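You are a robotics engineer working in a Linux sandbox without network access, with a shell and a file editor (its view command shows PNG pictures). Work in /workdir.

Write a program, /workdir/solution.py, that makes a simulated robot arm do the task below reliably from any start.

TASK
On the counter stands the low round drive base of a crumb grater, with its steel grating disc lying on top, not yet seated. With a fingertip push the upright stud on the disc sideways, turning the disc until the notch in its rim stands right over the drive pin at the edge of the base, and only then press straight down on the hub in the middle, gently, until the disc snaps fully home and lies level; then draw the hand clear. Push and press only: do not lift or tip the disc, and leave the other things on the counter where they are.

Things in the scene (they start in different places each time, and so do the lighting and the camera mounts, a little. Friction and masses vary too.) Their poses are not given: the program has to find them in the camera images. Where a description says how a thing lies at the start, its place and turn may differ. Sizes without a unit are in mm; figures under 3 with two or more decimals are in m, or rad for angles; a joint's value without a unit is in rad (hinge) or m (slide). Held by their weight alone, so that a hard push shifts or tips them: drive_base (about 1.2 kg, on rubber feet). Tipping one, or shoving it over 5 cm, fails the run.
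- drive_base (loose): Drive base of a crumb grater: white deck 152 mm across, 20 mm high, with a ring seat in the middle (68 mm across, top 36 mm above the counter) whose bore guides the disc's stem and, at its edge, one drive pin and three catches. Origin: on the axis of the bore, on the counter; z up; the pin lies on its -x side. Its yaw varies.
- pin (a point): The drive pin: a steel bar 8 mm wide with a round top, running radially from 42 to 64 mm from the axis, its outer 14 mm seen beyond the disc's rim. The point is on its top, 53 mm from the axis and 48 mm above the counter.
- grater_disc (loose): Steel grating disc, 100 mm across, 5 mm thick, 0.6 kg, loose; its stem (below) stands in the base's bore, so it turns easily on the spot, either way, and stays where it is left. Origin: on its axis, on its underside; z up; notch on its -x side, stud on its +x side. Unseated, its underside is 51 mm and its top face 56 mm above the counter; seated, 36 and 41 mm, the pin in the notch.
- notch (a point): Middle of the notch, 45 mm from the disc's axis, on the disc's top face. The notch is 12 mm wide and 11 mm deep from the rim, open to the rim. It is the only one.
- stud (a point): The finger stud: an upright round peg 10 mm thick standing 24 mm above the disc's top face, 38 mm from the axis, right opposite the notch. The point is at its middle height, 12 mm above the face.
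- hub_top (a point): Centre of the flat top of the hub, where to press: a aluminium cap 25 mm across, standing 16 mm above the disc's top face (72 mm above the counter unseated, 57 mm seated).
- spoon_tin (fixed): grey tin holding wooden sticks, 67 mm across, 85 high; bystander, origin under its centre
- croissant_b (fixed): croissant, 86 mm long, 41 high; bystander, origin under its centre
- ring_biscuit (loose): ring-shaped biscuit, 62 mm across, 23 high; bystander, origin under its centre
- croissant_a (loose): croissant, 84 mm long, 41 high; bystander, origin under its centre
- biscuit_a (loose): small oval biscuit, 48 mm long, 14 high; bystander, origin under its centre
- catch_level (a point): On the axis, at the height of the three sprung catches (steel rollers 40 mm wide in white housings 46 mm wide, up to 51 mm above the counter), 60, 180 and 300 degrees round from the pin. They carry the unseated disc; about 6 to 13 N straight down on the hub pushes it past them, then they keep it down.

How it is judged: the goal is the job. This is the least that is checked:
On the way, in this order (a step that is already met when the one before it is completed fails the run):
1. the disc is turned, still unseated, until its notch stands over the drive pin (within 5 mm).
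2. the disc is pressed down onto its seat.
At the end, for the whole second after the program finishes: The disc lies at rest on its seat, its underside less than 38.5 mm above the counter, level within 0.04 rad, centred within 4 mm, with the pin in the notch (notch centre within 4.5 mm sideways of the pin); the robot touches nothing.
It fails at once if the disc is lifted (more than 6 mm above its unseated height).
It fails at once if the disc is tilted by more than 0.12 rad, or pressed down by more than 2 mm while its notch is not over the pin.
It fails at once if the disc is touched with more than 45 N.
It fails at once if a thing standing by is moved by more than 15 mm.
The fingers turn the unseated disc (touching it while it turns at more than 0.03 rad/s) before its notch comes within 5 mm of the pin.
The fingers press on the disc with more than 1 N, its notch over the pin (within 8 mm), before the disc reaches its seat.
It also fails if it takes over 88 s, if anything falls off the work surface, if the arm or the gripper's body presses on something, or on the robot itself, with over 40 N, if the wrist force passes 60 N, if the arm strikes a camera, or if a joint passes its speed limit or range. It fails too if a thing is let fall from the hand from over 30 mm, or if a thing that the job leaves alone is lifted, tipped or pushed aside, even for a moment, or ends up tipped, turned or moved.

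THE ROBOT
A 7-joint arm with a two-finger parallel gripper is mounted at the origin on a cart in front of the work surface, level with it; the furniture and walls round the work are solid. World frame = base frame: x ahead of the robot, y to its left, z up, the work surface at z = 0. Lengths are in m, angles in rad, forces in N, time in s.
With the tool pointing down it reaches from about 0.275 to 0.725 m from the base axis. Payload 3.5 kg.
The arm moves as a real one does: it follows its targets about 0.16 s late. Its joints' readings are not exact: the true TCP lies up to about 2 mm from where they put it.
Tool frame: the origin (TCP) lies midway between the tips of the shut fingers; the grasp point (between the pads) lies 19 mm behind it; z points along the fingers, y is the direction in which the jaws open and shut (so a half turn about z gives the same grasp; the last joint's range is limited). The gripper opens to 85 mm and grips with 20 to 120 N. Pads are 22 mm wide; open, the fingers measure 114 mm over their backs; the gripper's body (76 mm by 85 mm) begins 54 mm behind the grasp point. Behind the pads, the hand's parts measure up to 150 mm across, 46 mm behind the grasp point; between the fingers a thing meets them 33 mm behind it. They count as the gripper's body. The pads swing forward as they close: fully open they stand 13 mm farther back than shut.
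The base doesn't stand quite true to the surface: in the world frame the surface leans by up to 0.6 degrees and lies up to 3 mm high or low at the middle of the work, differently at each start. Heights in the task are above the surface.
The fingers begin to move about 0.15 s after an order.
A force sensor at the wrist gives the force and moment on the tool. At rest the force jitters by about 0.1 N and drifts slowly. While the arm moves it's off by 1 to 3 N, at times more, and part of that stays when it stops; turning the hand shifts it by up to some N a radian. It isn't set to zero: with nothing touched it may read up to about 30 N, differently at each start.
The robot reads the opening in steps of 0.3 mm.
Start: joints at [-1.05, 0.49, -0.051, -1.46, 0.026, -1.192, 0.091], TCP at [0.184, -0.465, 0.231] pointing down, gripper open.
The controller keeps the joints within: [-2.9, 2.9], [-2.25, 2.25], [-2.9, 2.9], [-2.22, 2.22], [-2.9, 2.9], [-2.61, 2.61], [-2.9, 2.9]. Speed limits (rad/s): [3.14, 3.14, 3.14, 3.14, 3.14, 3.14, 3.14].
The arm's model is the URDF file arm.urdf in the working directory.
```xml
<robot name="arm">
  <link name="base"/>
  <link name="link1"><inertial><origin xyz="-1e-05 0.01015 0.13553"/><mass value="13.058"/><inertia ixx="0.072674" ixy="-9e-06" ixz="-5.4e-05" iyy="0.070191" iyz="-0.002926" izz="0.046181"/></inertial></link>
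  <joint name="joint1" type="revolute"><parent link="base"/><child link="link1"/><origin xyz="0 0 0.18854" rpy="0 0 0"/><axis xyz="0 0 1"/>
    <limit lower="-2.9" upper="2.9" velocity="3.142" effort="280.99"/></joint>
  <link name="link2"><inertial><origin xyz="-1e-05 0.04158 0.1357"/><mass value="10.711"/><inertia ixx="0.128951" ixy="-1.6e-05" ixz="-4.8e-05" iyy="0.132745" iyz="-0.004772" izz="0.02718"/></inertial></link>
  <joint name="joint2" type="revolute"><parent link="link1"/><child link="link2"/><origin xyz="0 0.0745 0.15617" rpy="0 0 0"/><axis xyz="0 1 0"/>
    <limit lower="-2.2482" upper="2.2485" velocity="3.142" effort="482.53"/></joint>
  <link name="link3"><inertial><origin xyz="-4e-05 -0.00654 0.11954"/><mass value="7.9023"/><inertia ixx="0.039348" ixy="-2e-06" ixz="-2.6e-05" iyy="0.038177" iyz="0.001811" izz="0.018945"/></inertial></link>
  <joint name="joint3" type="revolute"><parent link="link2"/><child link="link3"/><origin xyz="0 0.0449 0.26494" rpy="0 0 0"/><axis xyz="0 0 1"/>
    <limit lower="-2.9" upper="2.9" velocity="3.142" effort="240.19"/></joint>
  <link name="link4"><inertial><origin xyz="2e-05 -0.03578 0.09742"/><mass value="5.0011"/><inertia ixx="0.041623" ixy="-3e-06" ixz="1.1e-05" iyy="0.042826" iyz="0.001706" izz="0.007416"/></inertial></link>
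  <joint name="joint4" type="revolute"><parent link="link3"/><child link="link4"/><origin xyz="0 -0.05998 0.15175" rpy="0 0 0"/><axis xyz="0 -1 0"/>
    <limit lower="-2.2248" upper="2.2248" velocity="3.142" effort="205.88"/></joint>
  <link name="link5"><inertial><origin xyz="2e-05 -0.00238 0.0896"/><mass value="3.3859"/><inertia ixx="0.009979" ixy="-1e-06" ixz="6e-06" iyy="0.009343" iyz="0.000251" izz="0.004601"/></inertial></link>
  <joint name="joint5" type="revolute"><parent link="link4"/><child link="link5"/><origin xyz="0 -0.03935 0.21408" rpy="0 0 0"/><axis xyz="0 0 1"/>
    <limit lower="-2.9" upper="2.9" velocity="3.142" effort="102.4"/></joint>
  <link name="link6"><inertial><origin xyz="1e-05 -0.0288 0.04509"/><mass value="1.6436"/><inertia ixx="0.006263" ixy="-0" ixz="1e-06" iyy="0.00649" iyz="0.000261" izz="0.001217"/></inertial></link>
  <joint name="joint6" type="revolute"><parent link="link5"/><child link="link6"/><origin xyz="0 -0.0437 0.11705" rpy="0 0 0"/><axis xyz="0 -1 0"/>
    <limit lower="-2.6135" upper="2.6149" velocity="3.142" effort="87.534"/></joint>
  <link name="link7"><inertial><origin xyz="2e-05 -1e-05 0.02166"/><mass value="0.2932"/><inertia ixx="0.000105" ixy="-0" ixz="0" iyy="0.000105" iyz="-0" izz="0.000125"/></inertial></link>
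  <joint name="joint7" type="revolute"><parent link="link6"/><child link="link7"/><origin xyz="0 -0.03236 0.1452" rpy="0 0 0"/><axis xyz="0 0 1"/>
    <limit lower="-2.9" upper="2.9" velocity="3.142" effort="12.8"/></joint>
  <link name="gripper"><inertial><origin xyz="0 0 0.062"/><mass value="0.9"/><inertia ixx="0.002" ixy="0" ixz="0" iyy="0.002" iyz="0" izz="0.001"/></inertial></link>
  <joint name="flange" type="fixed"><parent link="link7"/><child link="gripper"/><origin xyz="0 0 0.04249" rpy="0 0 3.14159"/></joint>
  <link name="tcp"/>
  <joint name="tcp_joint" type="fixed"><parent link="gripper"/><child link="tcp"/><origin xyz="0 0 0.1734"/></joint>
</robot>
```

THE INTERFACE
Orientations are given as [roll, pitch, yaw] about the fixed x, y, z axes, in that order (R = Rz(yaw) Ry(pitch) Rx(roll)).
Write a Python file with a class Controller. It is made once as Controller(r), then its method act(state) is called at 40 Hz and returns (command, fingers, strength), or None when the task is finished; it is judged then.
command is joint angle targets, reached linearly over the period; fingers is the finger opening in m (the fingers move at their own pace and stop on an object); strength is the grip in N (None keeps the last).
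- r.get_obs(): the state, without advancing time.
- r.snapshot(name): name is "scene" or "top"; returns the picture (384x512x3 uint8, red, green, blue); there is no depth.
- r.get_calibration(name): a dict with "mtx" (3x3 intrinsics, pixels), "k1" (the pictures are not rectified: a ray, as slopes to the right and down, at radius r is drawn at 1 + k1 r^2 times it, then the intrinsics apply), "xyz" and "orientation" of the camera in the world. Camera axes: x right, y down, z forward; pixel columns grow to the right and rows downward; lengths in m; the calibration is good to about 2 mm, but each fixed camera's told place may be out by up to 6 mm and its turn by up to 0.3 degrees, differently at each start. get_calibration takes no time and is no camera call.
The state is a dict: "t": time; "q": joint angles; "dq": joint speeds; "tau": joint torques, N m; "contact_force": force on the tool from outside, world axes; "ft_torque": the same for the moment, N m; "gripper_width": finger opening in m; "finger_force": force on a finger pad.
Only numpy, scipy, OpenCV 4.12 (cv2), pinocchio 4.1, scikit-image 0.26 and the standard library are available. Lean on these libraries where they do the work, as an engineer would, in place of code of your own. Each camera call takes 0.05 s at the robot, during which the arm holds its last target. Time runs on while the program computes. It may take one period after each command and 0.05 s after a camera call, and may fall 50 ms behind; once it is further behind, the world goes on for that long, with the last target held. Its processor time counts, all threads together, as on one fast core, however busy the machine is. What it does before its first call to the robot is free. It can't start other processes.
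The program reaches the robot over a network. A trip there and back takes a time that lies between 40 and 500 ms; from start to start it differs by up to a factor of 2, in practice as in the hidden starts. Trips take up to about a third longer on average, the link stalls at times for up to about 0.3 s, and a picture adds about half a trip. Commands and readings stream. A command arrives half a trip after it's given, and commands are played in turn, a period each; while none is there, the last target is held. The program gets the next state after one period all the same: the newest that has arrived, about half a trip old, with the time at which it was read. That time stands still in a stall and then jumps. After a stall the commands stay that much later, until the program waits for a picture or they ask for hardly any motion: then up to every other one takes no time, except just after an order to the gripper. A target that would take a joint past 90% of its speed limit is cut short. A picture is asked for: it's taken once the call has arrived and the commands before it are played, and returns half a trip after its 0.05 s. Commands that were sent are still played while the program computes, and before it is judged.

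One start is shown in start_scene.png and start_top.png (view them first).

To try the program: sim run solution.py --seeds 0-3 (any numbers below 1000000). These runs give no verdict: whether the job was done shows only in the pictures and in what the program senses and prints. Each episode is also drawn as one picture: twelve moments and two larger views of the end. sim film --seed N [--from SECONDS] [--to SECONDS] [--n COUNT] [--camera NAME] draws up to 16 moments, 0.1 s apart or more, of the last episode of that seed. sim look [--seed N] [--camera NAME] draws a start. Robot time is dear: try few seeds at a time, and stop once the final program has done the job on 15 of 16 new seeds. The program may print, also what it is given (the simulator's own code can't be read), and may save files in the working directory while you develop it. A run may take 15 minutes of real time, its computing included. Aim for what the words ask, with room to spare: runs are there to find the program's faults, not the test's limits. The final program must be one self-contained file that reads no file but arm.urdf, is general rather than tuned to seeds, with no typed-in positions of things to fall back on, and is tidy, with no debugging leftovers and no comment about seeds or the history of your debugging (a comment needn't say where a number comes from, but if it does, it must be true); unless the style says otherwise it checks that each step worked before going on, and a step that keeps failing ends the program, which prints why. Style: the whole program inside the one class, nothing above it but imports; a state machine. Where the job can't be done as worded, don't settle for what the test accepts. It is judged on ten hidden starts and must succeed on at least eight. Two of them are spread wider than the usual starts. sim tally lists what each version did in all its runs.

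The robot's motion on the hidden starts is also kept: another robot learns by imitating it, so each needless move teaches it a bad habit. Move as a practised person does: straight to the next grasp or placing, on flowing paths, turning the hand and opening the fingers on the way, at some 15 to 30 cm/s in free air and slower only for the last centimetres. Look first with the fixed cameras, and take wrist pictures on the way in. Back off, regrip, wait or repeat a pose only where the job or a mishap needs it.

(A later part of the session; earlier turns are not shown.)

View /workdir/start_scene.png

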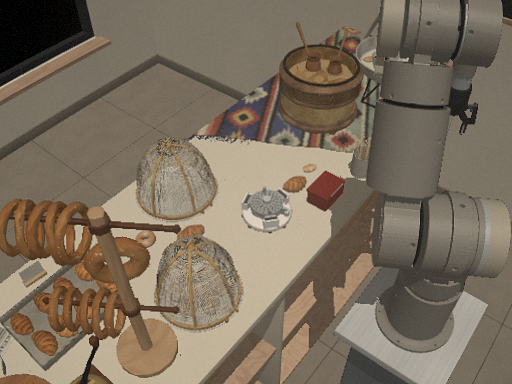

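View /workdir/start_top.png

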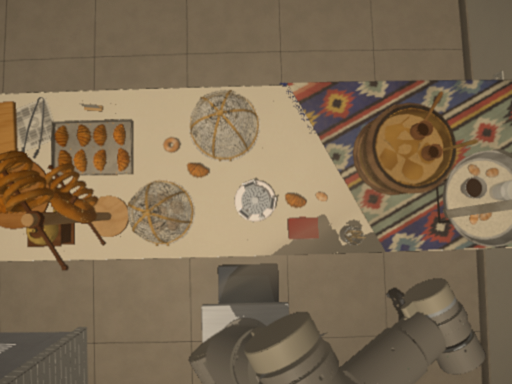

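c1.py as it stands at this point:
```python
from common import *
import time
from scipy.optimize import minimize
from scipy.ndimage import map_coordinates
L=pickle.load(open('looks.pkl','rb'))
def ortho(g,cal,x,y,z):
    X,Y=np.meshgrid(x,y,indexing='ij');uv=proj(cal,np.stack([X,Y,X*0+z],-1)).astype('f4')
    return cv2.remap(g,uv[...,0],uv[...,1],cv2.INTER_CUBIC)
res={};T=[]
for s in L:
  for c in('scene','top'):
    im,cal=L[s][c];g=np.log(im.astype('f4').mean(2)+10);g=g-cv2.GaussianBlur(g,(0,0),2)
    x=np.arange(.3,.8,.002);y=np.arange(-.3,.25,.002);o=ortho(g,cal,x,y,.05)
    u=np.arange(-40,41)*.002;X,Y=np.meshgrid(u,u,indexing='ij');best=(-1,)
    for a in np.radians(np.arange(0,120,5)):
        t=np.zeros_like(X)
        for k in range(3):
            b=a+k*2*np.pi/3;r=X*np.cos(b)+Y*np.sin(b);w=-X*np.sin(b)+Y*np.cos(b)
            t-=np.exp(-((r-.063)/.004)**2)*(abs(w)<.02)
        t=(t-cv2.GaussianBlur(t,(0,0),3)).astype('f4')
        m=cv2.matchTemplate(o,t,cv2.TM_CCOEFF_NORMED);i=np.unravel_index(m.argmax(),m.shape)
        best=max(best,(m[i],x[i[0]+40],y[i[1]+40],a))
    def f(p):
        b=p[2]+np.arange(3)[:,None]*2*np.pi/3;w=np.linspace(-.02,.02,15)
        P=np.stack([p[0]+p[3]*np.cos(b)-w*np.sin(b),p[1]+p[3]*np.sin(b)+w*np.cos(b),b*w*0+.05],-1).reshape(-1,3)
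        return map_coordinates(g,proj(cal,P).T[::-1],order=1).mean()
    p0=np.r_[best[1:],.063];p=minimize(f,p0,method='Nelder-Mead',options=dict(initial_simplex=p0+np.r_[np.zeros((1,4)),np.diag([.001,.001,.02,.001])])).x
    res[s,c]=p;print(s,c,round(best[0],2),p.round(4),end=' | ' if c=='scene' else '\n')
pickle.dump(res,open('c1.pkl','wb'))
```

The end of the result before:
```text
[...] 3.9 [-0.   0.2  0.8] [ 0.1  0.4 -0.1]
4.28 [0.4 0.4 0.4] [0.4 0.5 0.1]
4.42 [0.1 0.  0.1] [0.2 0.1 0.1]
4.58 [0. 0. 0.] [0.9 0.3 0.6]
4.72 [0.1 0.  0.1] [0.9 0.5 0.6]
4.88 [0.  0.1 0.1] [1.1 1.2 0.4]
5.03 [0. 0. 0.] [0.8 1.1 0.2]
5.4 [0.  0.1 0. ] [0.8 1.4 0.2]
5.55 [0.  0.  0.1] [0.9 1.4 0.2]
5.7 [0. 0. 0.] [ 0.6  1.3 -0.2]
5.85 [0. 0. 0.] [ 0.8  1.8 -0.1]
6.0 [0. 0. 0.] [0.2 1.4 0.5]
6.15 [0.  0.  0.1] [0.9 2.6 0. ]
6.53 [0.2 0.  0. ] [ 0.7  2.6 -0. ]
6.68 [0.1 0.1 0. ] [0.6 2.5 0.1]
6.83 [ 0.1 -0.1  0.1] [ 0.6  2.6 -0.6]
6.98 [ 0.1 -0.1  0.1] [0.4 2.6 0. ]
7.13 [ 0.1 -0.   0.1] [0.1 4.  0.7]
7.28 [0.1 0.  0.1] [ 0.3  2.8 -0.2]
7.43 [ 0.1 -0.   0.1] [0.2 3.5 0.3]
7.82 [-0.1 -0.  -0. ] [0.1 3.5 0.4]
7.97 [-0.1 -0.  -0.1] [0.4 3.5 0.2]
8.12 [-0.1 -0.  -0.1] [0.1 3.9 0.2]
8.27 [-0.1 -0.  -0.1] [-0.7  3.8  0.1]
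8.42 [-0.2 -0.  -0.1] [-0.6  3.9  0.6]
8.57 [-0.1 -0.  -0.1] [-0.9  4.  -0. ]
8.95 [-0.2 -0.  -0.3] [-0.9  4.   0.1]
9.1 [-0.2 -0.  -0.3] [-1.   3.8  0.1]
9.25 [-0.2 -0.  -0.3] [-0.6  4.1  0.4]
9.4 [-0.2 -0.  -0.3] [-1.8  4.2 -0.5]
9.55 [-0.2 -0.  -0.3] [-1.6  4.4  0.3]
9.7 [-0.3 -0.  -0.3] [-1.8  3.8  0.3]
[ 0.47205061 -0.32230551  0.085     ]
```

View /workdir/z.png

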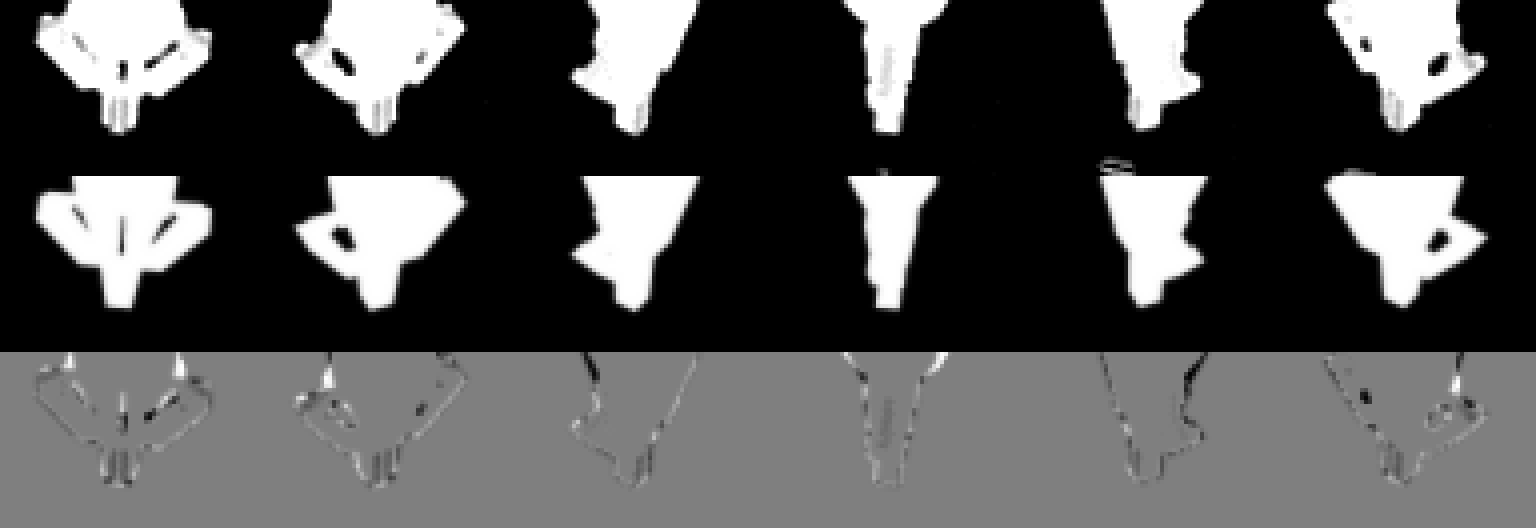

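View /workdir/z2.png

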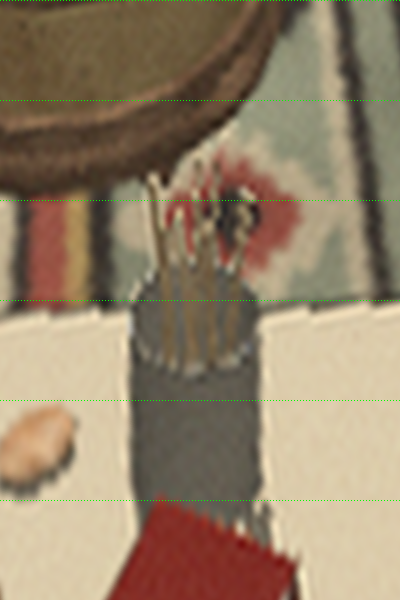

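```bash
cd /workdir; cat > solution.py <<'E'
from collections import Counter, deque

import cv2
import numpy as np
import pinocchio as pin
from scipy import interpolate, ndimage, optimize
from scipy.spatial.transform import Rotation


class Controller:
    """Turns the grating disc by its stud until the notch is over the pin, then presses it home.

    States: survey -> turn -> finish_turn -> check_notch -> press -> withdraw -> check_seat.
    A state may queue a path; the next state runs when the arm has come to the end of it.

    Base and disc poses are (x, y, yaw) as the scene camera sees them; `shift` takes such an
    (x, y) to the arm's frame. Hand poses are (x, y, z, yaw), fingers shut and pointing down.
    """

    DT = 0.025
    MAX_TRIES = 3

    # The grater.
    FACE_Z, SEAT_DEPTH = 0.056, 0.015
    HUB_RADIUS, HUB_HEIGHT = 0.0125, 0.016
    STUD_ORBIT, STUD_RADIUS, STUD_HEIGHT = 0.038, 0.005, 0.024
    NOTCH_ORBIT = 0.045
    # Rings of grating holes, measured in pictures: count, radius, degrees from the stud.
    HOLE_RINGS = ((10, 0.0212, 18.3), (14, 0.0285, -1.0), (18, 0.0357, -3.9), (22, 0.043, -7.8))
    # The dark slot in the top of each catch housing.
    SLOT_ORBIT, SLOT_Z, SLOT_HALF_WIDTH, SLOT_HALF_LENGTH = 0.0623, 0.050, 0.004, 0.0195
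    THIRDS = np.arange(3) * 2 * np.pi / 3

    # One half of the shut hand as convex blocks, each spanned by two rectangles given in mm as
    # height above the tips, half width along tool x, and extent along tool y.
    HAND_BLOCKS = 0.001 * np.array([
        [(0, 9, 0, 9), (39, 7, 0, 15)],
        [(43, 12, 7, 30), (48, 10, 4, 34)],
        [(44, 11, 19, 31), (85, 13, 44, 61)],
        [(88, 8, 43, 59), (98, 4, 29, 54)],
        [(49, 13, 2, 13), (98, 18, 2, 28)],
        [(86, 4, 0, 32), (148, 30, 0, 36)]])

    # Least scores at which a fit is believed.
    MIN_BASE_SCORE, MIN_DISC_SCORE, MIN_HAND_SCORE = 0.25, 0.7, 0.45

    # Turning.
    TRAVEL_Z = 0.23
    PUSH_Z = FACE_Z + 0.011
    HOVER_Z = FACE_Z + HUB_HEIGHT + 0.011
    REACH = 0.015  # from the TCP to the stud's axis while the back of a finger touches it
    RUN_UP = 0.40  # the finger comes down this angle behind the stud
    STOP_SHORT, STOP_SHORT_SIGHTED = 0.30, 0.12  # before and after the hand has been seen
    NOTCH_TOLERANCE = 0.0018
    WRIST_RANGE = 2.72
    FREE_SPEED, NEAR_SPEED, PUSH_SPEED, FINE_SPEED = 0.30, 0.12, 0.055, 0.025
    ACCELERATION, YAW_SPEED = 0.7, 1.8
    BUMP_FORCE = 14.0

    # Pressing.
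    PRESS_SPEED, LANDING_SPEED = 0.010, 0.003
    TOUCH_FORCE, SEAT_FORCE, MAX_PRESS_FORCE = 2.0, 3.0, 22.0

    def __init__(self, r):
        self.r = r
        self.model = pin.buildModelFromUrdf("arm.urdf")
        self.data = self.model.createData()
        self.tcp = self.model.getFrameId("tcp")
        self.holes = self._hole_pattern()
        self.state = self._survey
        self.failures = Counter()
        self.path = deque()
        self.forces = deque(maxlen=24)
        self.settling = 0
        self.guarded = False
        self.hand_seen = False
        self.obs = self.q = self.hand = None
        self.base = self.disc = self.shift = None
        self.sense = self.half_turns = None
        self.tare = self.touch_z = None

    def act(self, state):
        self.obs = state
        self.forces.append(state["contact_force"])
        if self.q is None:
            self.q = np.array(state["q"])
            self.hand = self._hand_pose(self.q)
        if self.guarded and np.linalg.norm(self.forces[-1] - np.median(self.forces, 0)) > self.BUMP_FORCE:
            self._back_off()
        while self.state and not self.path and self._arrived():
            self.state = self.state()
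        if self.path:
            self.hand = self.path.popleft()
            self.q = self._joints(self.hand, self.q)
        elif not self.state:
            return None
        return self.q, 0.0, 40.0

    # ------------------------------------------------------------------ states

    def _survey(self):
        """Find the base, its pin, the disc and its stud with both cameras."""
        views = [self._view("scene"), self._view("top")]
        guesses, base_score = self._search_base(views)
        bases = np.array([self._fit_base(view, guess) for view, guess in zip(views, guesses)])
        angles = np.radians(np.arange(0, 180, 2))
        discs, disc_scores = map(np.array, zip(*[
            self._fit_disc(view, base[:2], angles, self.FACE_Z) for view, base in zip(views, bases)]))
        discs[1, 2] = discs[0, 2] + self._wrap(discs[1, 2] - discs[0, 2], np.pi)
        if (base_score < self.MIN_BASE_SCORE or disc_scores.min() < self.MIN_DISC_SCORE
                or np.ptp(discs[:, 2]) > 0.06):
            return self._retry("the grater was not recognised in both pictures", self._survey)

        # The slots repeat every third of a turn and the holes every half: pin and stud decide.
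        bases[:, 2] += max(self.THIRDS, key=lambda a: self._pin_evidence(views, bases + (0, 0, a)))
        discs[:, 2] += max((0, np.pi), key=lambda a: self._stud_evidence(views, discs + (0, 0, a)))
        self.disc = discs[0]
        self.base = np.r_[bases[0, :2], discs[0, 2] + np.mean(bases[:, 2] - discs[:, 2])]
        self.shift = 0.55 * (discs[1, :2] - discs[0, :2])
        return self._turn

    def _turn(self):
        """In one sweep, come down behind the stud and push it most of the way round."""
        turn = self._turn_left()
        self.sense = np.copysign(1, turn)
        start = self.disc[2] - self.sense * self.RUN_UP
        goal = self.disc[2] + turn

        def wrist_cost(half_turns):
            yaws = np.array([start, goal + 0.3 * self.sense]) + half_turns * np.pi
            return abs(yaws[0] - self.hand[3]) + abs(yaws - self._limit_yaw(yaws)) @ (6, 100)

        self.half_turns = min(range(-4, 4), key=wrist_cost)
        arc = self._push_arc(start, goal)
        far = np.linalg.norm(arc[0, :2] - self.hand[:2]) > 0.15
        height = self.TRAVEL_Z if far else self.PUSH_Z + 0.045
        rise = np.r_[self.hand[:2], max(self.hand[2], height), self.hand[3]]
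        above = np.r_[arc[0, :2], height, arc[0, 3]]
        entry = arc[0] + (0, 0, 0.012, 0)
        controls = [self.hand, (rise + above) / 2] if far else [self.hand, rise, rise, above]
        swoop = self._curve(*controls, above, entry)
        self._follow((swoop, self.FREE_SPEED if far else self.NEAR_SPEED), (arc, self.PUSH_SPEED))
        return self._finish_turn

    def _finish_turn(self):
        """See how far the notch still has to go, push just that much, and go over the hub."""
        before = self.disc[2]
        if not self._track():
            return self._retry("the disc could not be seen beside the hand", self._finish_turn)
        turn = self._turn_left()
        stud = self._place(self.disc, self.STUD_ORBIT, 0, 0)[:2] + self.shift
        facing = self.hand[3] - self.half_turns * np.pi
        aside, ahead, _ = self._place((0, 0, -facing), *(stud - self.hand[:2]), 0)
        gap = self.sense * ahead - self.REACH
        push = self.hand[None]
        if abs(turn) * self.NOTCH_ORBIT > self.NOTCH_TOLERANCE / 2:
            if self.sense * turn < 0 or abs(aside) > 0.013 or not -0.007 < gap < 0.022:
                return self._retry("the finger is not behind the stud", self._turn)
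            if gap > 0.007 or abs(self.disc[2] - before) < 0.03:
                start = self.disc[2] - self.sense * gap / self.STUD_ORBIT
                self._follow((self._push_arc(start, self.disc[2] + turn), self.FINE_SPEED))
                return self._retry("the finger has not reached the stud", self._finish_turn)
            angles = np.linspace(0, turn, 30)
            centre = self._centre()
            spots = self._place((*centre, angles), *(self.hand[:2] - centre), self.hand[2])
            push = np.c_[spots, self.hand[3] + angles]
            self._follow((push, self.FINE_SPEED))
            facing += turn
        end = push[-1]
        clear = np.r_[self._place((*end[:2], facing), 0, -self.sense * 0.005, self.HOVER_Z + 0.005), end[3]]
        hover = np.r_[self._centre(), self.HOVER_Z, end[3]]
        self._follow((self._curve(end, clear, clear, hover + (0, 0, 0.006, 0), hover), self.NEAR_SPEED))
        return self._check_notch

    def _check_notch(self):
        """Allow the press only if the notch is seen to stand over the pin."""
        if not self._track():
            return self._retry("the disc could not be seen under the hand", self._check_notch)
        if abs(self._turn_left()) * self.NOTCH_ORBIT > self.NOTCH_TOLERANCE:
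            return self._retry("the notch is not over the pin", self._turn)
        self.tare = np.median(list(self.forces)[-5:], 0)[2]
        self.touch_z = None
        self.guarded = False
        return self._press

    def _press(self):
        """One step straight down: onto the hub, past the catches, and softly onto the seat."""
        force = np.median(list(self.forces)[-3:], 0)[2] - self.tare
        z = self._hand_pose(self.obs["q"])[2]
        hub_z = self.FACE_Z + self.HUB_HEIGHT
        if self.touch_z is None and force > self.TOUCH_FORCE:
            self.touch_z = z
        seat_z = (hub_z if self.touch_z is None else self.touch_z) - self.SEAT_DEPTH
        home = z < seat_z + 0.002 and force > self.SEAT_FORCE
        if home or force > self.MAX_PRESS_FORCE or self.hand[2] < seat_z - 0.002:
            return self._withdraw
        speed = np.interp(self.hand[2] - seat_z, (0.001, 0.004), (self.LANDING_SPEED, self.PRESS_SPEED))
        self.path.append(self.hand - (0, 0, speed * self.DT, 0))
        return self._press

    def _withdraw(self):
        self._rise(self.HOVER_Z + 0.07)
        return self._check_seat

    def _check_seat(self):
        """A seated disc shows its holes centred on the base at the lower of the two heights."""
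        view = self._view("scene")
        angles = self.base[2] + np.radians(np.arange(-8, 9, 2))
        fits = [self._fit_disc(view, self.base[:2], angles, self.FACE_Z - depth)
                for depth in (self.SEAT_DEPTH, 0)]
        (seated, seated_score), (unseated, unseated_score) = fits
        on_axis = [np.linalg.norm(pose[:2] - self.base[:2]) < 0.004 for pose, _ in fits]
        if on_axis[0] and seated_score > self.MIN_DISC_SCORE:
            self.disc = seated
            print(f"Disc seated, notch {1000 * abs(self._turn_left()) * self.NOTCH_ORBIT:.1f} mm from the pin.")
            return None
        if on_axis[1] and unseated_score > self.MIN_DISC_SCORE:
            self.disc = unseated
            hover = np.r_[self._centre(), self.HOVER_Z, self.hand[3]]
            self._follow((self._curve(self.hand, hover), self.NEAR_SPEED))
            return self._retry("the disc did not snap home", self._check_notch)
        return self._retry("the disc is not seen to lie on its seat", self._check_seat)

    def _back_off(self):
        """Break off a move that met resistance; lift the hand and look again."""
        self.path.clear()
        self._rise(max(self.hand[2] + 0.02, self.HOVER_Z + 0.02))
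        self.state = self._look_again

    def _look_again(self):
        self._track()
        return self._retry("the hand bumped into something", self._turn)

    def _retry(self, reason, state):
        """Go on to `state`, unless this failure has come up too often: then leave and stop."""
        self.failures[reason] += 1
        if self.failures[reason] <= self.MAX_TRIES:
            print(f"Trying again: {reason}.")
            return state
        print(f"Giving up: {reason}.")
        self.path.clear()
        if self.hand[2] < self.HOVER_Z + 0.05:
            self._rise(self.HOVER_Z + 0.07)
        return None

    # ------------------------------------------------------------------ geometry

    @staticmethod
    def _wrap(angle, period=2 * np.pi):
        return (angle + period / 2) % period - period / 2

    @staticmethod
    def _place(pose, x, y, z):
        """World points for coordinates given in the frame of a planar pose; all broadcast."""
        c, s = np.cos(pose[2]), np.sin(pose[2])
        return np.stack(np.broadcast_arrays(pose[0] + c * x - s * y, pose[1] + s * x + c * y, z), -1)

    def _centre(self):
        return self.disc[:2] + self.shift

    def _turn_left(self):
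        """The turn of the disc that would bring its notch over the pin."""
        return self._wrap(self.base[2] - self.disc[2])

    def _limit_yaw(self, yaw):
        x, y = self._centre()
        return np.clip(yaw, np.arctan2(y, x) - self.WRIST_RANGE, np.arctan2(y, x) + self.WRIST_RANGE)

    def _push_arc(self, start, goal):
        """Hand poses that lead the stud from angle `start` to safely short of angle `goal`."""
        short = self.STOP_SHORT
        if self.hand_seen:
            short = min(self.STOP_SHORT_SIGHTED, abs(goal - start) / 3)
        angles = np.linspace(start, goal - self.sense * short, 80)
        yaws = self._limit_yaw(angles + self.half_turns * np.pi)
        x, y, _ = self._place((*self._centre(), angles), self.STUD_ORBIT, 0, 0).T
        facing = yaws - self.half_turns * np.pi
        return np.c_[self._place((x, y, facing), 0, -self.sense * self.REACH, self.PUSH_Z), yaws]

    # ------------------------------------------------------------------ motion

    def _hand_pose(self, q):
        pin.framesForwardKinematics(self.model, self.data, np.asarray(q))
        frame = self.data.oMf[self.tcp]
        return np.r_[frame.translation, np.arctan2(frame.rotation[1, 0], frame.rotation[0, 0])]

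    def _joints(self, hand, q):
        """Inverse kinematics from a nearby `q`; joint 3 is held, which keeps the elbow up."""
        free = [0, 1, 3, 4, 5, 6]
        rotation = pin.rpy.rpyToMatrix(np.pi, 0, hand[3])
        q = q.copy()
        for _ in range(3):
            jacobian = pin.computeFrameJacobian(self.model, self.data, q, self.tcp, pin.LOCAL_WORLD_ALIGNED)
            frame = pin.updateFramePlacement(self.model, self.data, self.tcp)
            error = np.r_[hand[:3] - frame.translation, pin.log3(rotation @ frame.rotation.T)]
            q[free] += np.linalg.lstsq(jacobian[:, free], error, rcond=0.01)[0]
        return np.clip(q, self.model.lowerPositionLimit + 0.03, self.model.upperPositionLimit - 0.03)

    @staticmethod
    def _curve(*controls):
        """Hand poses along a Bezier curve."""
        return interpolate.BPoly(np.array(controls)[:, None], [0, 1])(np.linspace(0, 1, 120))

    def _follow(self, *legs):
        """Queue one smooth move, from rest to rest, along legs of (hand poses, top speed)."""
        poses = np.vstack([self.path[-1] if self.path else self.hand] + [leg for leg, _ in legs])
        limits = np.concatenate([np.full(len(leg), speed) for leg, speed in legs])
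        steps = np.diff(poses, axis=0)
        lengths = np.linalg.norm(steps[:, :3], axis=1) + 1e-7
        limits = np.minimum(limits, self.YAW_SPEED * lengths / (abs(steps[:, 3]) + 1e-9))
        along = np.r_[0, np.cumsum(lengths) - lengths / 2, lengths.sum()]
        reachable = np.r_[0, limits, 0] ** 2 + 2 * self.ACCELERATION * abs(along[1:-1, None] - along)
        times = np.r_[0, np.cumsum(lengths / np.sqrt(reachable.min(1)))]
        pad = 5
        ticks = np.arange(-pad, np.ceil(times[-1] / self.DT) + pad + 1) * self.DT
        samples = np.column_stack([np.interp(ticks, times, column) for column in poses.T])
        self.path.extend(ndimage.gaussian_filter1d(samples, 2.5, axis=0, mode="nearest", radius=pad)[1:])
        self.settling = 40
        self.guarded = True

    def _rise(self, z):
        self._follow((self._curve(self.hand, np.r_[self.hand[:2], z, self.hand[3]]), self.FREE_SPEED))
        self.guarded = False

    def _arrived(self):
        """Whether the lagging arm has nearly caught up with the end of its path."""
        lag = np.linalg.norm(self._hand_pose(self.obs["q"])[:3] - self.hand[:3])
        self.settling = max(self.settling - 1, 0) if lag > 0.003 else 0
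        return self.settling == 0

    # ------------------------------------------------------------------ pictures

    def _view(self, name):
        """A picture as log brightness, its fine detail, and that detail at even contrast."""
        log = np.log(cv2.cvtColor(self.r.snapshot(name).astype(np.float32), cv2.COLOR_RGB2GRAY) + 10)
        detail = log - cv2.GaussianBlur(log, (0, 0), 2)
        even = detail / np.sqrt(cv2.GaussianBlur(detail ** 2, (0, 0), 2) + 0.03 ** 2)
        camera = self.r.get_calibration(name)
        rotation = Rotation.from_euler("xyz", camera["orientation"]).as_matrix()
        return dict(camera, R=rotation, log=log, detail=detail, even=even, hand=np.zeros_like(log))

    @staticmethod
    def _project(view, points):
        ray = (points - view["xyz"]) @ view["R"]
        slope = ray[..., :2] / ray[..., 2:]
        slope = slope * (1 + view["k1"] * (slope ** 2).sum(-1, keepdims=True))
        return slope * np.diag(view["mtx"])[:2] + view["mtx"][:2, 2]

    def _sample(self, view, layer, points):
        """Values of a picture layer at the places where world points are drawn."""
        pixels = self._project(view, points).astype(np.float32)
        values = cv2.remap(view[layer], pixels.reshape(len(pixels), -1, 2), None, cv2.INTER_LANCZOS4)
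        return values.reshape(pixels.shape[:-1])

    @staticmethod
    def _bearing(view, point):
        """Direction from a point towards the camera, seen from above."""
        return np.arctan2(view["xyz"][1] - point[1], view["xyz"][0] - point[0])

    @staticmethod
    def _behind(view, points, foot, radius, height):
        """Which points, level with the foot of an upright cylinder, it hides from the camera."""
        ray = view["xyz"] - foot
        ray = ray[:2] / ray[2]
        offset = points[..., :2] - foot[:2]
        rise = np.clip(-(offset @ ray) / (ray @ ray + 1e-12), 0, height)
        return np.linalg.norm(offset + rise[..., None] * ray, axis=-1) < radius

    @staticmethod
    def _climb(score, pose):
        """The planar pose near `pose` with the highest score, and that score."""
        steps = np.array([0.001, 0.001, 0.025])
        found = optimize.minimize(lambda u: -score(pose + u * steps), np.zeros(3), method="Nelder-Mead",
                                  options=dict(initial_simplex=np.eye(4, 3, -1), xatol=0.05, fatol=np.inf))
        return pose + found.x * steps, -found.fun

    # ------------------------------------------------------------------ finding the base

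    def _search_base(self, views):
        """Search the arm's reach for the three catch slots; a rough pose per view and a score."""
        cell, half, slack = 0.003, 26, 5
        xs, ys = np.arange(0.18, 0.85, cell), np.arange(-0.55, 0.55, cell)
        grid = self._place((0, 0, 0), xs[:, None], ys, self.SLOT_Z)
        plans = [self._sample(view, "detail", grid) for view in views]
        span = np.arange(-half, half + 1) * cell

        def match(yaw):
            local = self._place((0, 0, -yaw - self.THIRDS[:, None, None]), span[:, None], span, 0)
            across = (local[..., 0] - self.SLOT_ORBIT) / self.SLOT_HALF_WIDTH
            slots = np.sum(np.exp(-across ** 2) * (abs(local[..., 1]) < self.SLOT_HALF_LENGTH), 0)
            template = (cv2.GaussianBlur(slots, (0, 0), 2) - slots).astype(np.float32)
            maps = [cv2.matchTemplate(plan, template, cv2.TM_CCOEFF_NORMED) for plan in plans]
            both = np.minimum(*[cv2.dilate(m, np.ones((2 * slack + 1,) * 2)) for m in maps])
            return both.max(), np.unravel_index(both.argmax(), both.shape), yaw, maps

        score, at, yaw, maps = max(map(match, np.radians(np.arange(0, 120, 8))), key=lambda m: m[0])
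        low, high = np.maximum(np.array(at) - slack, 0), np.array(at) + slack + 1
        peaks = [low + half + ndimage.maximum_position(m[low[0]:high[0], low[1]:high[1]]) for m in maps]
        return [np.array([xs[i], ys[j], yaw]) for i, j in peaks], score

    def _fit_base(self, view, pose):
        """Refine the base's pose on the edges of the three slots."""
        width, length = self.SLOT_HALF_WIDTH, self.SLOT_HALF_LENGTH
        straddle = np.array([[-0.0025], [0.0025]])
        side = self._place((0, 0, 0), width + straddle, np.linspace(-0.85, 0.85, 16) * length, 0)
        end = self._place((0, 0, 0), np.linspace(-0.5, 0.5, 4) * width, length + straddle, 0)
        outline = np.concatenate([side, end, -side, -end], 1)
        x, y = outline[..., :1] + self.SLOT_ORBIT, outline[..., 1:2]

        def contrast(p):
            points = self._place((p[0], p[1], p[2] + self.THIRDS), x, y, self.SLOT_Z)
            inside, outside = self._sample(view, "log", points)
            return np.mean(outside - inside)

        return self._climb(contrast, pose)[0]

    def _pin_evidence(self, views, bases):
        """How much the -x side of the given base poses looks like the pin on its block."""
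        (scene, top), (base, base_top) = views, bases

        def shade(radius, y, z):
            return self._sample(scene, "even", self._place(base, -radius, y, z)).mean()

        # From the side, the tops of pin and block are lighter than their upright faces.
        bearing = self._bearing(scene, base) - base[2]
        near_side = np.sign(np.sin(bearing))
        bar, block = np.linspace(0.053, 0.060, 4), np.linspace(0.059, 0.067, 3)
        across, heights = np.linspace(-0.006, 0.006, 4), np.array([[0.030], [0.026]])
        faces = np.average([shade(block, near_side * 0.008, heights), shade(0.069, across, heights)],
                           weights=[abs(np.sin(bearing)) + 1e-6, max(-np.cos(bearing), 0)])
        bar_relief = shade(bar, 0, 0.048) - shade(bar, near_side * 0.004, 0.039)
        block_relief = shade(block, across[:, None], 0.034) - faces

        # From above, the pin is a dark, uneven spot on the plain deck.
        radii = np.linspace(0.054, 0.062, 5)
        angles = np.linspace(-0.014, 0.014, 15)[:, None] / radii
        points = self._place(base_top, -radii * np.cos(angles), radii * np.sin(angles), 0.04)
        profile = self._sample(top, "even", points).mean(1)
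        darkness = min(profile[:3].mean(), profile[-3:].mean()) - profile[4:-4].mean()
        roughness = abs(np.diff(profile[2:-2], 2)).sum()
        return bar_relief + darkness + 1.5 * (block_relief + roughness)

    # ------------------------------------------------------------------ finding disc and hand

    def _hole_pattern(self):
        """Disc-frame x and y, in three rows: the holes, and the steel on either side of each."""
        holes = np.array([(radius, np.radians(phase) + 2 * np.pi * k / count, np.pi / count)
                          for count, radius, phase in self.HOLE_RINGS for k in range(count)])
        by_notch_or_stud = (holes[:, 0] > self.STUD_ORBIT) & (abs(np.sin(holes[:, 1])) < 0.25)
        radius, angle, half_pitch = holes[~by_notch_or_stud].T
        angle = angle + np.array([[0], [-1], [1]]) * half_pitch
        return np.array([radius * np.cos(angle), radius * np.sin(angle)])

    def _fit_disc(self, view, centre, angles, z):
        """The disc's pose, up to half a turn, from the holes in sight; and its score."""
        def in_sight(pose):
            points = self._place(pose, *self.holes, z)
            hidden = self._sample(view, "hand", points) > 0.5
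            hub = self._place(pose, 0, 0, z)
            hidden |= self._behind(view, points, hub, self.HUB_RADIUS + 0.002, self.HUB_HEIGHT)
            for end in (-self.STUD_ORBIT, self.STUD_ORBIT):
                stud = self._place(pose, end, 0, z)
                hidden |= self._behind(view, points, stud, self.STUD_RADIUS + 0.002, self.STUD_HEIGHT)
            return self.holes[..., ~hidden.any(0)]

        def contrast(pose, holes):
            values = self._sample(view, "even", self._place(pose, *holes, z))
            return values.mean(-1) @ (-1, 0.5, 0.5)

        rough = contrast((*centre, angles[:, None, None]), self.holes)
        pose = np.r_[centre, angles[rough.argmax()]]
        holes = in_sight(pose)
        if holes.shape[-1] < 10:
            return pose, 0.0
        return self._climb(lambda p: contrast(p, holes), pose)

    def _stud_evidence(self, views, discs):
        """How much the +x side of the given disc poses looks like a dark peg hiding holes."""
        foot = self._place(discs[0], self.STUD_ORBIT, 0, self.FACE_Z)
        front = self._place((*foot[:2], self._bearing(views[0], foot)), 0.004,
                            np.array([[-0.002], [0], [0.002]]), self.FACE_Z + np.linspace(0.001, 0.019, 8))
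        evidence = -self._sample(views[0], "even", front).mean()
        for view, disc, weight in zip(views, discs, (0.55, 0.35)):
            points = self._place(disc, *self.holes, self.FACE_Z)
            foot = self._place(disc, self.STUD_ORBIT, 0, self.FACE_Z)
            hidden = self._behind(view, points[0], foot, self.STUD_RADIUS, self.STUD_HEIGHT)
            hole, left, right = self._sample(view, "even", points[:, hidden])
            evidence -= weight * np.mean(np.minimum(left, right) - hole)
        return evidence

    def _find_hand(self, view, hand):
        """Match the hand's outline and mark it in the view; the shift it implies, and a score."""
        zoom, slack, size = 6, 9, np.array([64, 60])
        tip = self._project(view, hand[:3])
        corner = np.round(tip).astype(int) - (32, 48)
        fine = np.zeros(size[::-1] * zoom, np.uint8)
        for block in self.HAND_BLOCKS:
            x, y, z = np.array([(s * half, y, z) for z, half, *ys in block for s in (-1, 1) for y in ys]).T
            for side in (-1, 1):
                pixels = self._project(view, self._place(hand[[0, 1, 3]], x, side * y, hand[2] + z))
                hull = cv2.convexHull(((pixels - corner + 0.5) * zoom).astype(np.int32))
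                cv2.fillConvexPoly(fine, hull, 1)

        def edges(image):
            image = cv2.GaussianBlur(image, (0, 0), 0.5 * zoom)
            return cv2.merge([cv2.Sobel(image, cv2.CV_32F, 1, 0), cv2.Sobel(image, cv2.CV_32F, 0, 1)])

        around = cv2.getRectSubPix(view["log"], (size + 2 * slack).tolist(), corner + (size - 1) / 2)
        around = cv2.resize(around, None, fx=zoom, fy=zoom, interpolation=cv2.INTER_CUBIC)
        knuckles = 22 * zoom
        template, picture = edges(1 - fine.astype(np.float32))[knuckles:], edges(around)[knuckles:]
        _, _, _, (u, v) = cv2.minMaxLoc(cv2.matchTemplate(picture, template, cv2.TM_CCORR))
        outline = np.linalg.norm(template, axis=-1) > 0.1 * template.max()
        seen, expected = picture[v:v + len(template), u:u + template.shape[1]][outline], template[outline]
        score = np.sum(seen * expected) / (np.linalg.norm(seen) * np.linalg.norm(expected) + 1e-9)

        offset = np.array([u, v]) / zoom - slack
        to_picture = np.c_[np.eye(2) / zoom, corner + offset - 0.5]
        covered = cv2.warpAffine(fine, to_picture, view["log"].shape[::-1], flags=cv2.INTER_NEAREST)
        view["hand"] = cv2.dilate(covered, np.ones((5, 5))).astype(np.float32)
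        pixels_per_metre = (self._project(view, hand[:3] + 0.001 * np.eye(2, 3)) - tip).T / 0.001
        return -np.linalg.solve(pixels_per_metre, offset), score

    def _track(self):
        """Update the disc's pose and the camera-to-arm shift from a new scene picture."""
        view = self._view("scene")
        shift, score = self._find_hand(view, self.hand)
        if score > self.MIN_HAND_SCORE:
            self.shift, self.hand_seen = shift, True
        # The holes repeat every half turn: look only along the way that the disc may have gone.
        turn = self._turn_left()
        middle = self.disc[2] + turn - np.clip(turn / 2, -1.2, 1.2)
        disc, score = self._fit_disc(view, self.base[:2], middle + np.radians(np.arange(-90, 90, 2)), self.FACE_Z)
        if score > self.MIN_DISC_SCORE:
            self.disc = disc
        return score > self.MIN_DISC_SCORE
E
cat > dbg_tail.py <<'E'

import pickle, time
Base = Controller
class Controller(Base):
    def __init__(s, r):
        super().__init__(r); s.log=[]; s.pics=[]; np.set_printoptions(precision=2,suppress=True)
        class W:
            get_calibration=staticmethod(r.get_calibration); get_obs=staticmethod(r.get_obs)
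            def snapshot(_,n):
                im=r.snapshot(n); o=r.get_obs(); s.pics.append((n,im,r.get_calibration(n),s.hand.copy(),s._hand_pose(o['q']),s.base,s.disc)); return im
        s.r=W()
    def _find_hand(s,v,h):
        o=super()._find_hand(v,h); print(' hand shift',o[0]*1e3,'change',(o[0]-s.shift)*1e3,'score %.2f'%o[1],'lag',(s.pics[-1][4]-h)[:3]*1e3); return o
    def _fit_disc(s,v,c,a,z):
        o=super()._fit_disc(v,c,a,z)
        if s.base is not None:
            st=s._place(o[0],.038,0,0)[:2]+s.shift; rel=s._place((0,0,-(s.hand[3]-s.half_turns*np.pi)),*(st-s.hand[:2]),0)[:2]*[1,s.sense]
            print(' t %.2f'%s.obs['t'],s.state.__name__,'off',(o[0][:2]-s.base[:2])*1e3,'left %.2f deg'%(s.sense*np.degrees(s._wrap(s.base[2]-o[0][2]))),'score %.2f'%o[1],'stud rel',rel*1e3)
        return o
    def _turn(s):
        print(' t %.2f'%s.obs['t'],'base',s.base,'turn %.0f'%np.degrees(s._turn_left()),'shift',s.shift*1e3); return super()._turn()
    def act(s,st):
        o=super().act(st)
        s.log.append((s.state.__name__ if s.state else '',np.r_[st['t'],s.hand,s._hand_pose(st['q']),st['contact_force'],s.q[6]]))
        if o is None:
            k='%d'%(abs(s.pics[0][2]['xyz'][1])*1e6); print(' touch',s.touch_z,'file',k); pickle.dump((s.log,s.pics,s.tare),open('data/run_%s.pkl'%k,'wb'))
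        return o
E
cat solution.py dbg_tail.py > dbg.py; sim run dbg.py --seeds 0-1
```

```text
seed 0: ran (12.67 s, 0.08 s of it while the program computed)
  peaks (forces smoothed over 0.04 s; joint_speed as a share of its limit): {'wrist_N': 12.61, 'joint_speed': 0.46}
  printed:
     t 0.00 base [ 0.59 -0.05  5.31] turn 113 shift [6.7 0.4]
     hand shift [ 8.81 -0.74] change [ 2.1  -1.14] score 0.79 lag [-0.81  1.01 -0.23]
     t 5.03 _finish_turn off [ 0.48 -0.77] left 14.96 deg score 1.64 stud rel [ 1.73 18.08]
     hand shift [6.12 2.64] change [-2.68  3.38] score 0.76 lag [ 0.2  -0.88  0.99]
     t 6.89 _check_notch off [ 0.74 -0.85] left -1.35 deg score 1.73 stud rel [33.84  2.07]
     t 11.07 _check_seat off [ 0.99 -1.09] left -0.24 deg score 1.72 stud rel [34.22  1.42]
     t 11.07 _check_seat off [ 2.39 -0.37] left 0.74 deg score 0.43 stud rel [34.38  2.34]
    Disc seated, notch 0.2 mm from the pin.
     touch 0.07396022508737804 file 744481
seed 1: ran (13.67 s, 0.1 s of it while the program computed)
  peaks (forces smoothed over 0.04 s; joint_speed as a share of its limit): {'wrist_N': 13.45, 'joint_speed': 0.46}
  printed:
     t 0.00 base [ 0.56 -0.01  0.9 ] turn -153 shift [-2.75  0.69]
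     hand shift [-2.94 -3.23] change [-0.19 -3.92] score 0.69 lag [-0.72  0.94  0.06]
     t 5.49 _finish_turn off [ 0.54 -0.16] left 21.10 deg score 2.05 stud rel [-3.79 14.23]
     hand shift [-6.49 -2.74] change [-3.54  0.49] score 0.78 lag [0.14 0.21 0.2 ]
     t 7.65 _check_notch off [0.4  0.34] left 2.17 deg score 1.91 stud rel [36.03 -7.42]
     t 12.08 _check_seat off [ 0.52 -0.57] left -0.12 deg score 1.69 stud rel [35.57 -5.2 ]
     t 12.08 _check_seat off [-1.22  0.28] left 1.09 deg score 0.49 stud rel [34.96 -7.85]
    Disc seated, notch 0.1 mm from the pin.
     touch 0.07138114261877815 file 769841
seed 0 drawn, picture: /workdir/pics/film_7_0.png
seed 1 drawn, picture: /workdir/pics/film_7_1.png
2 run
```

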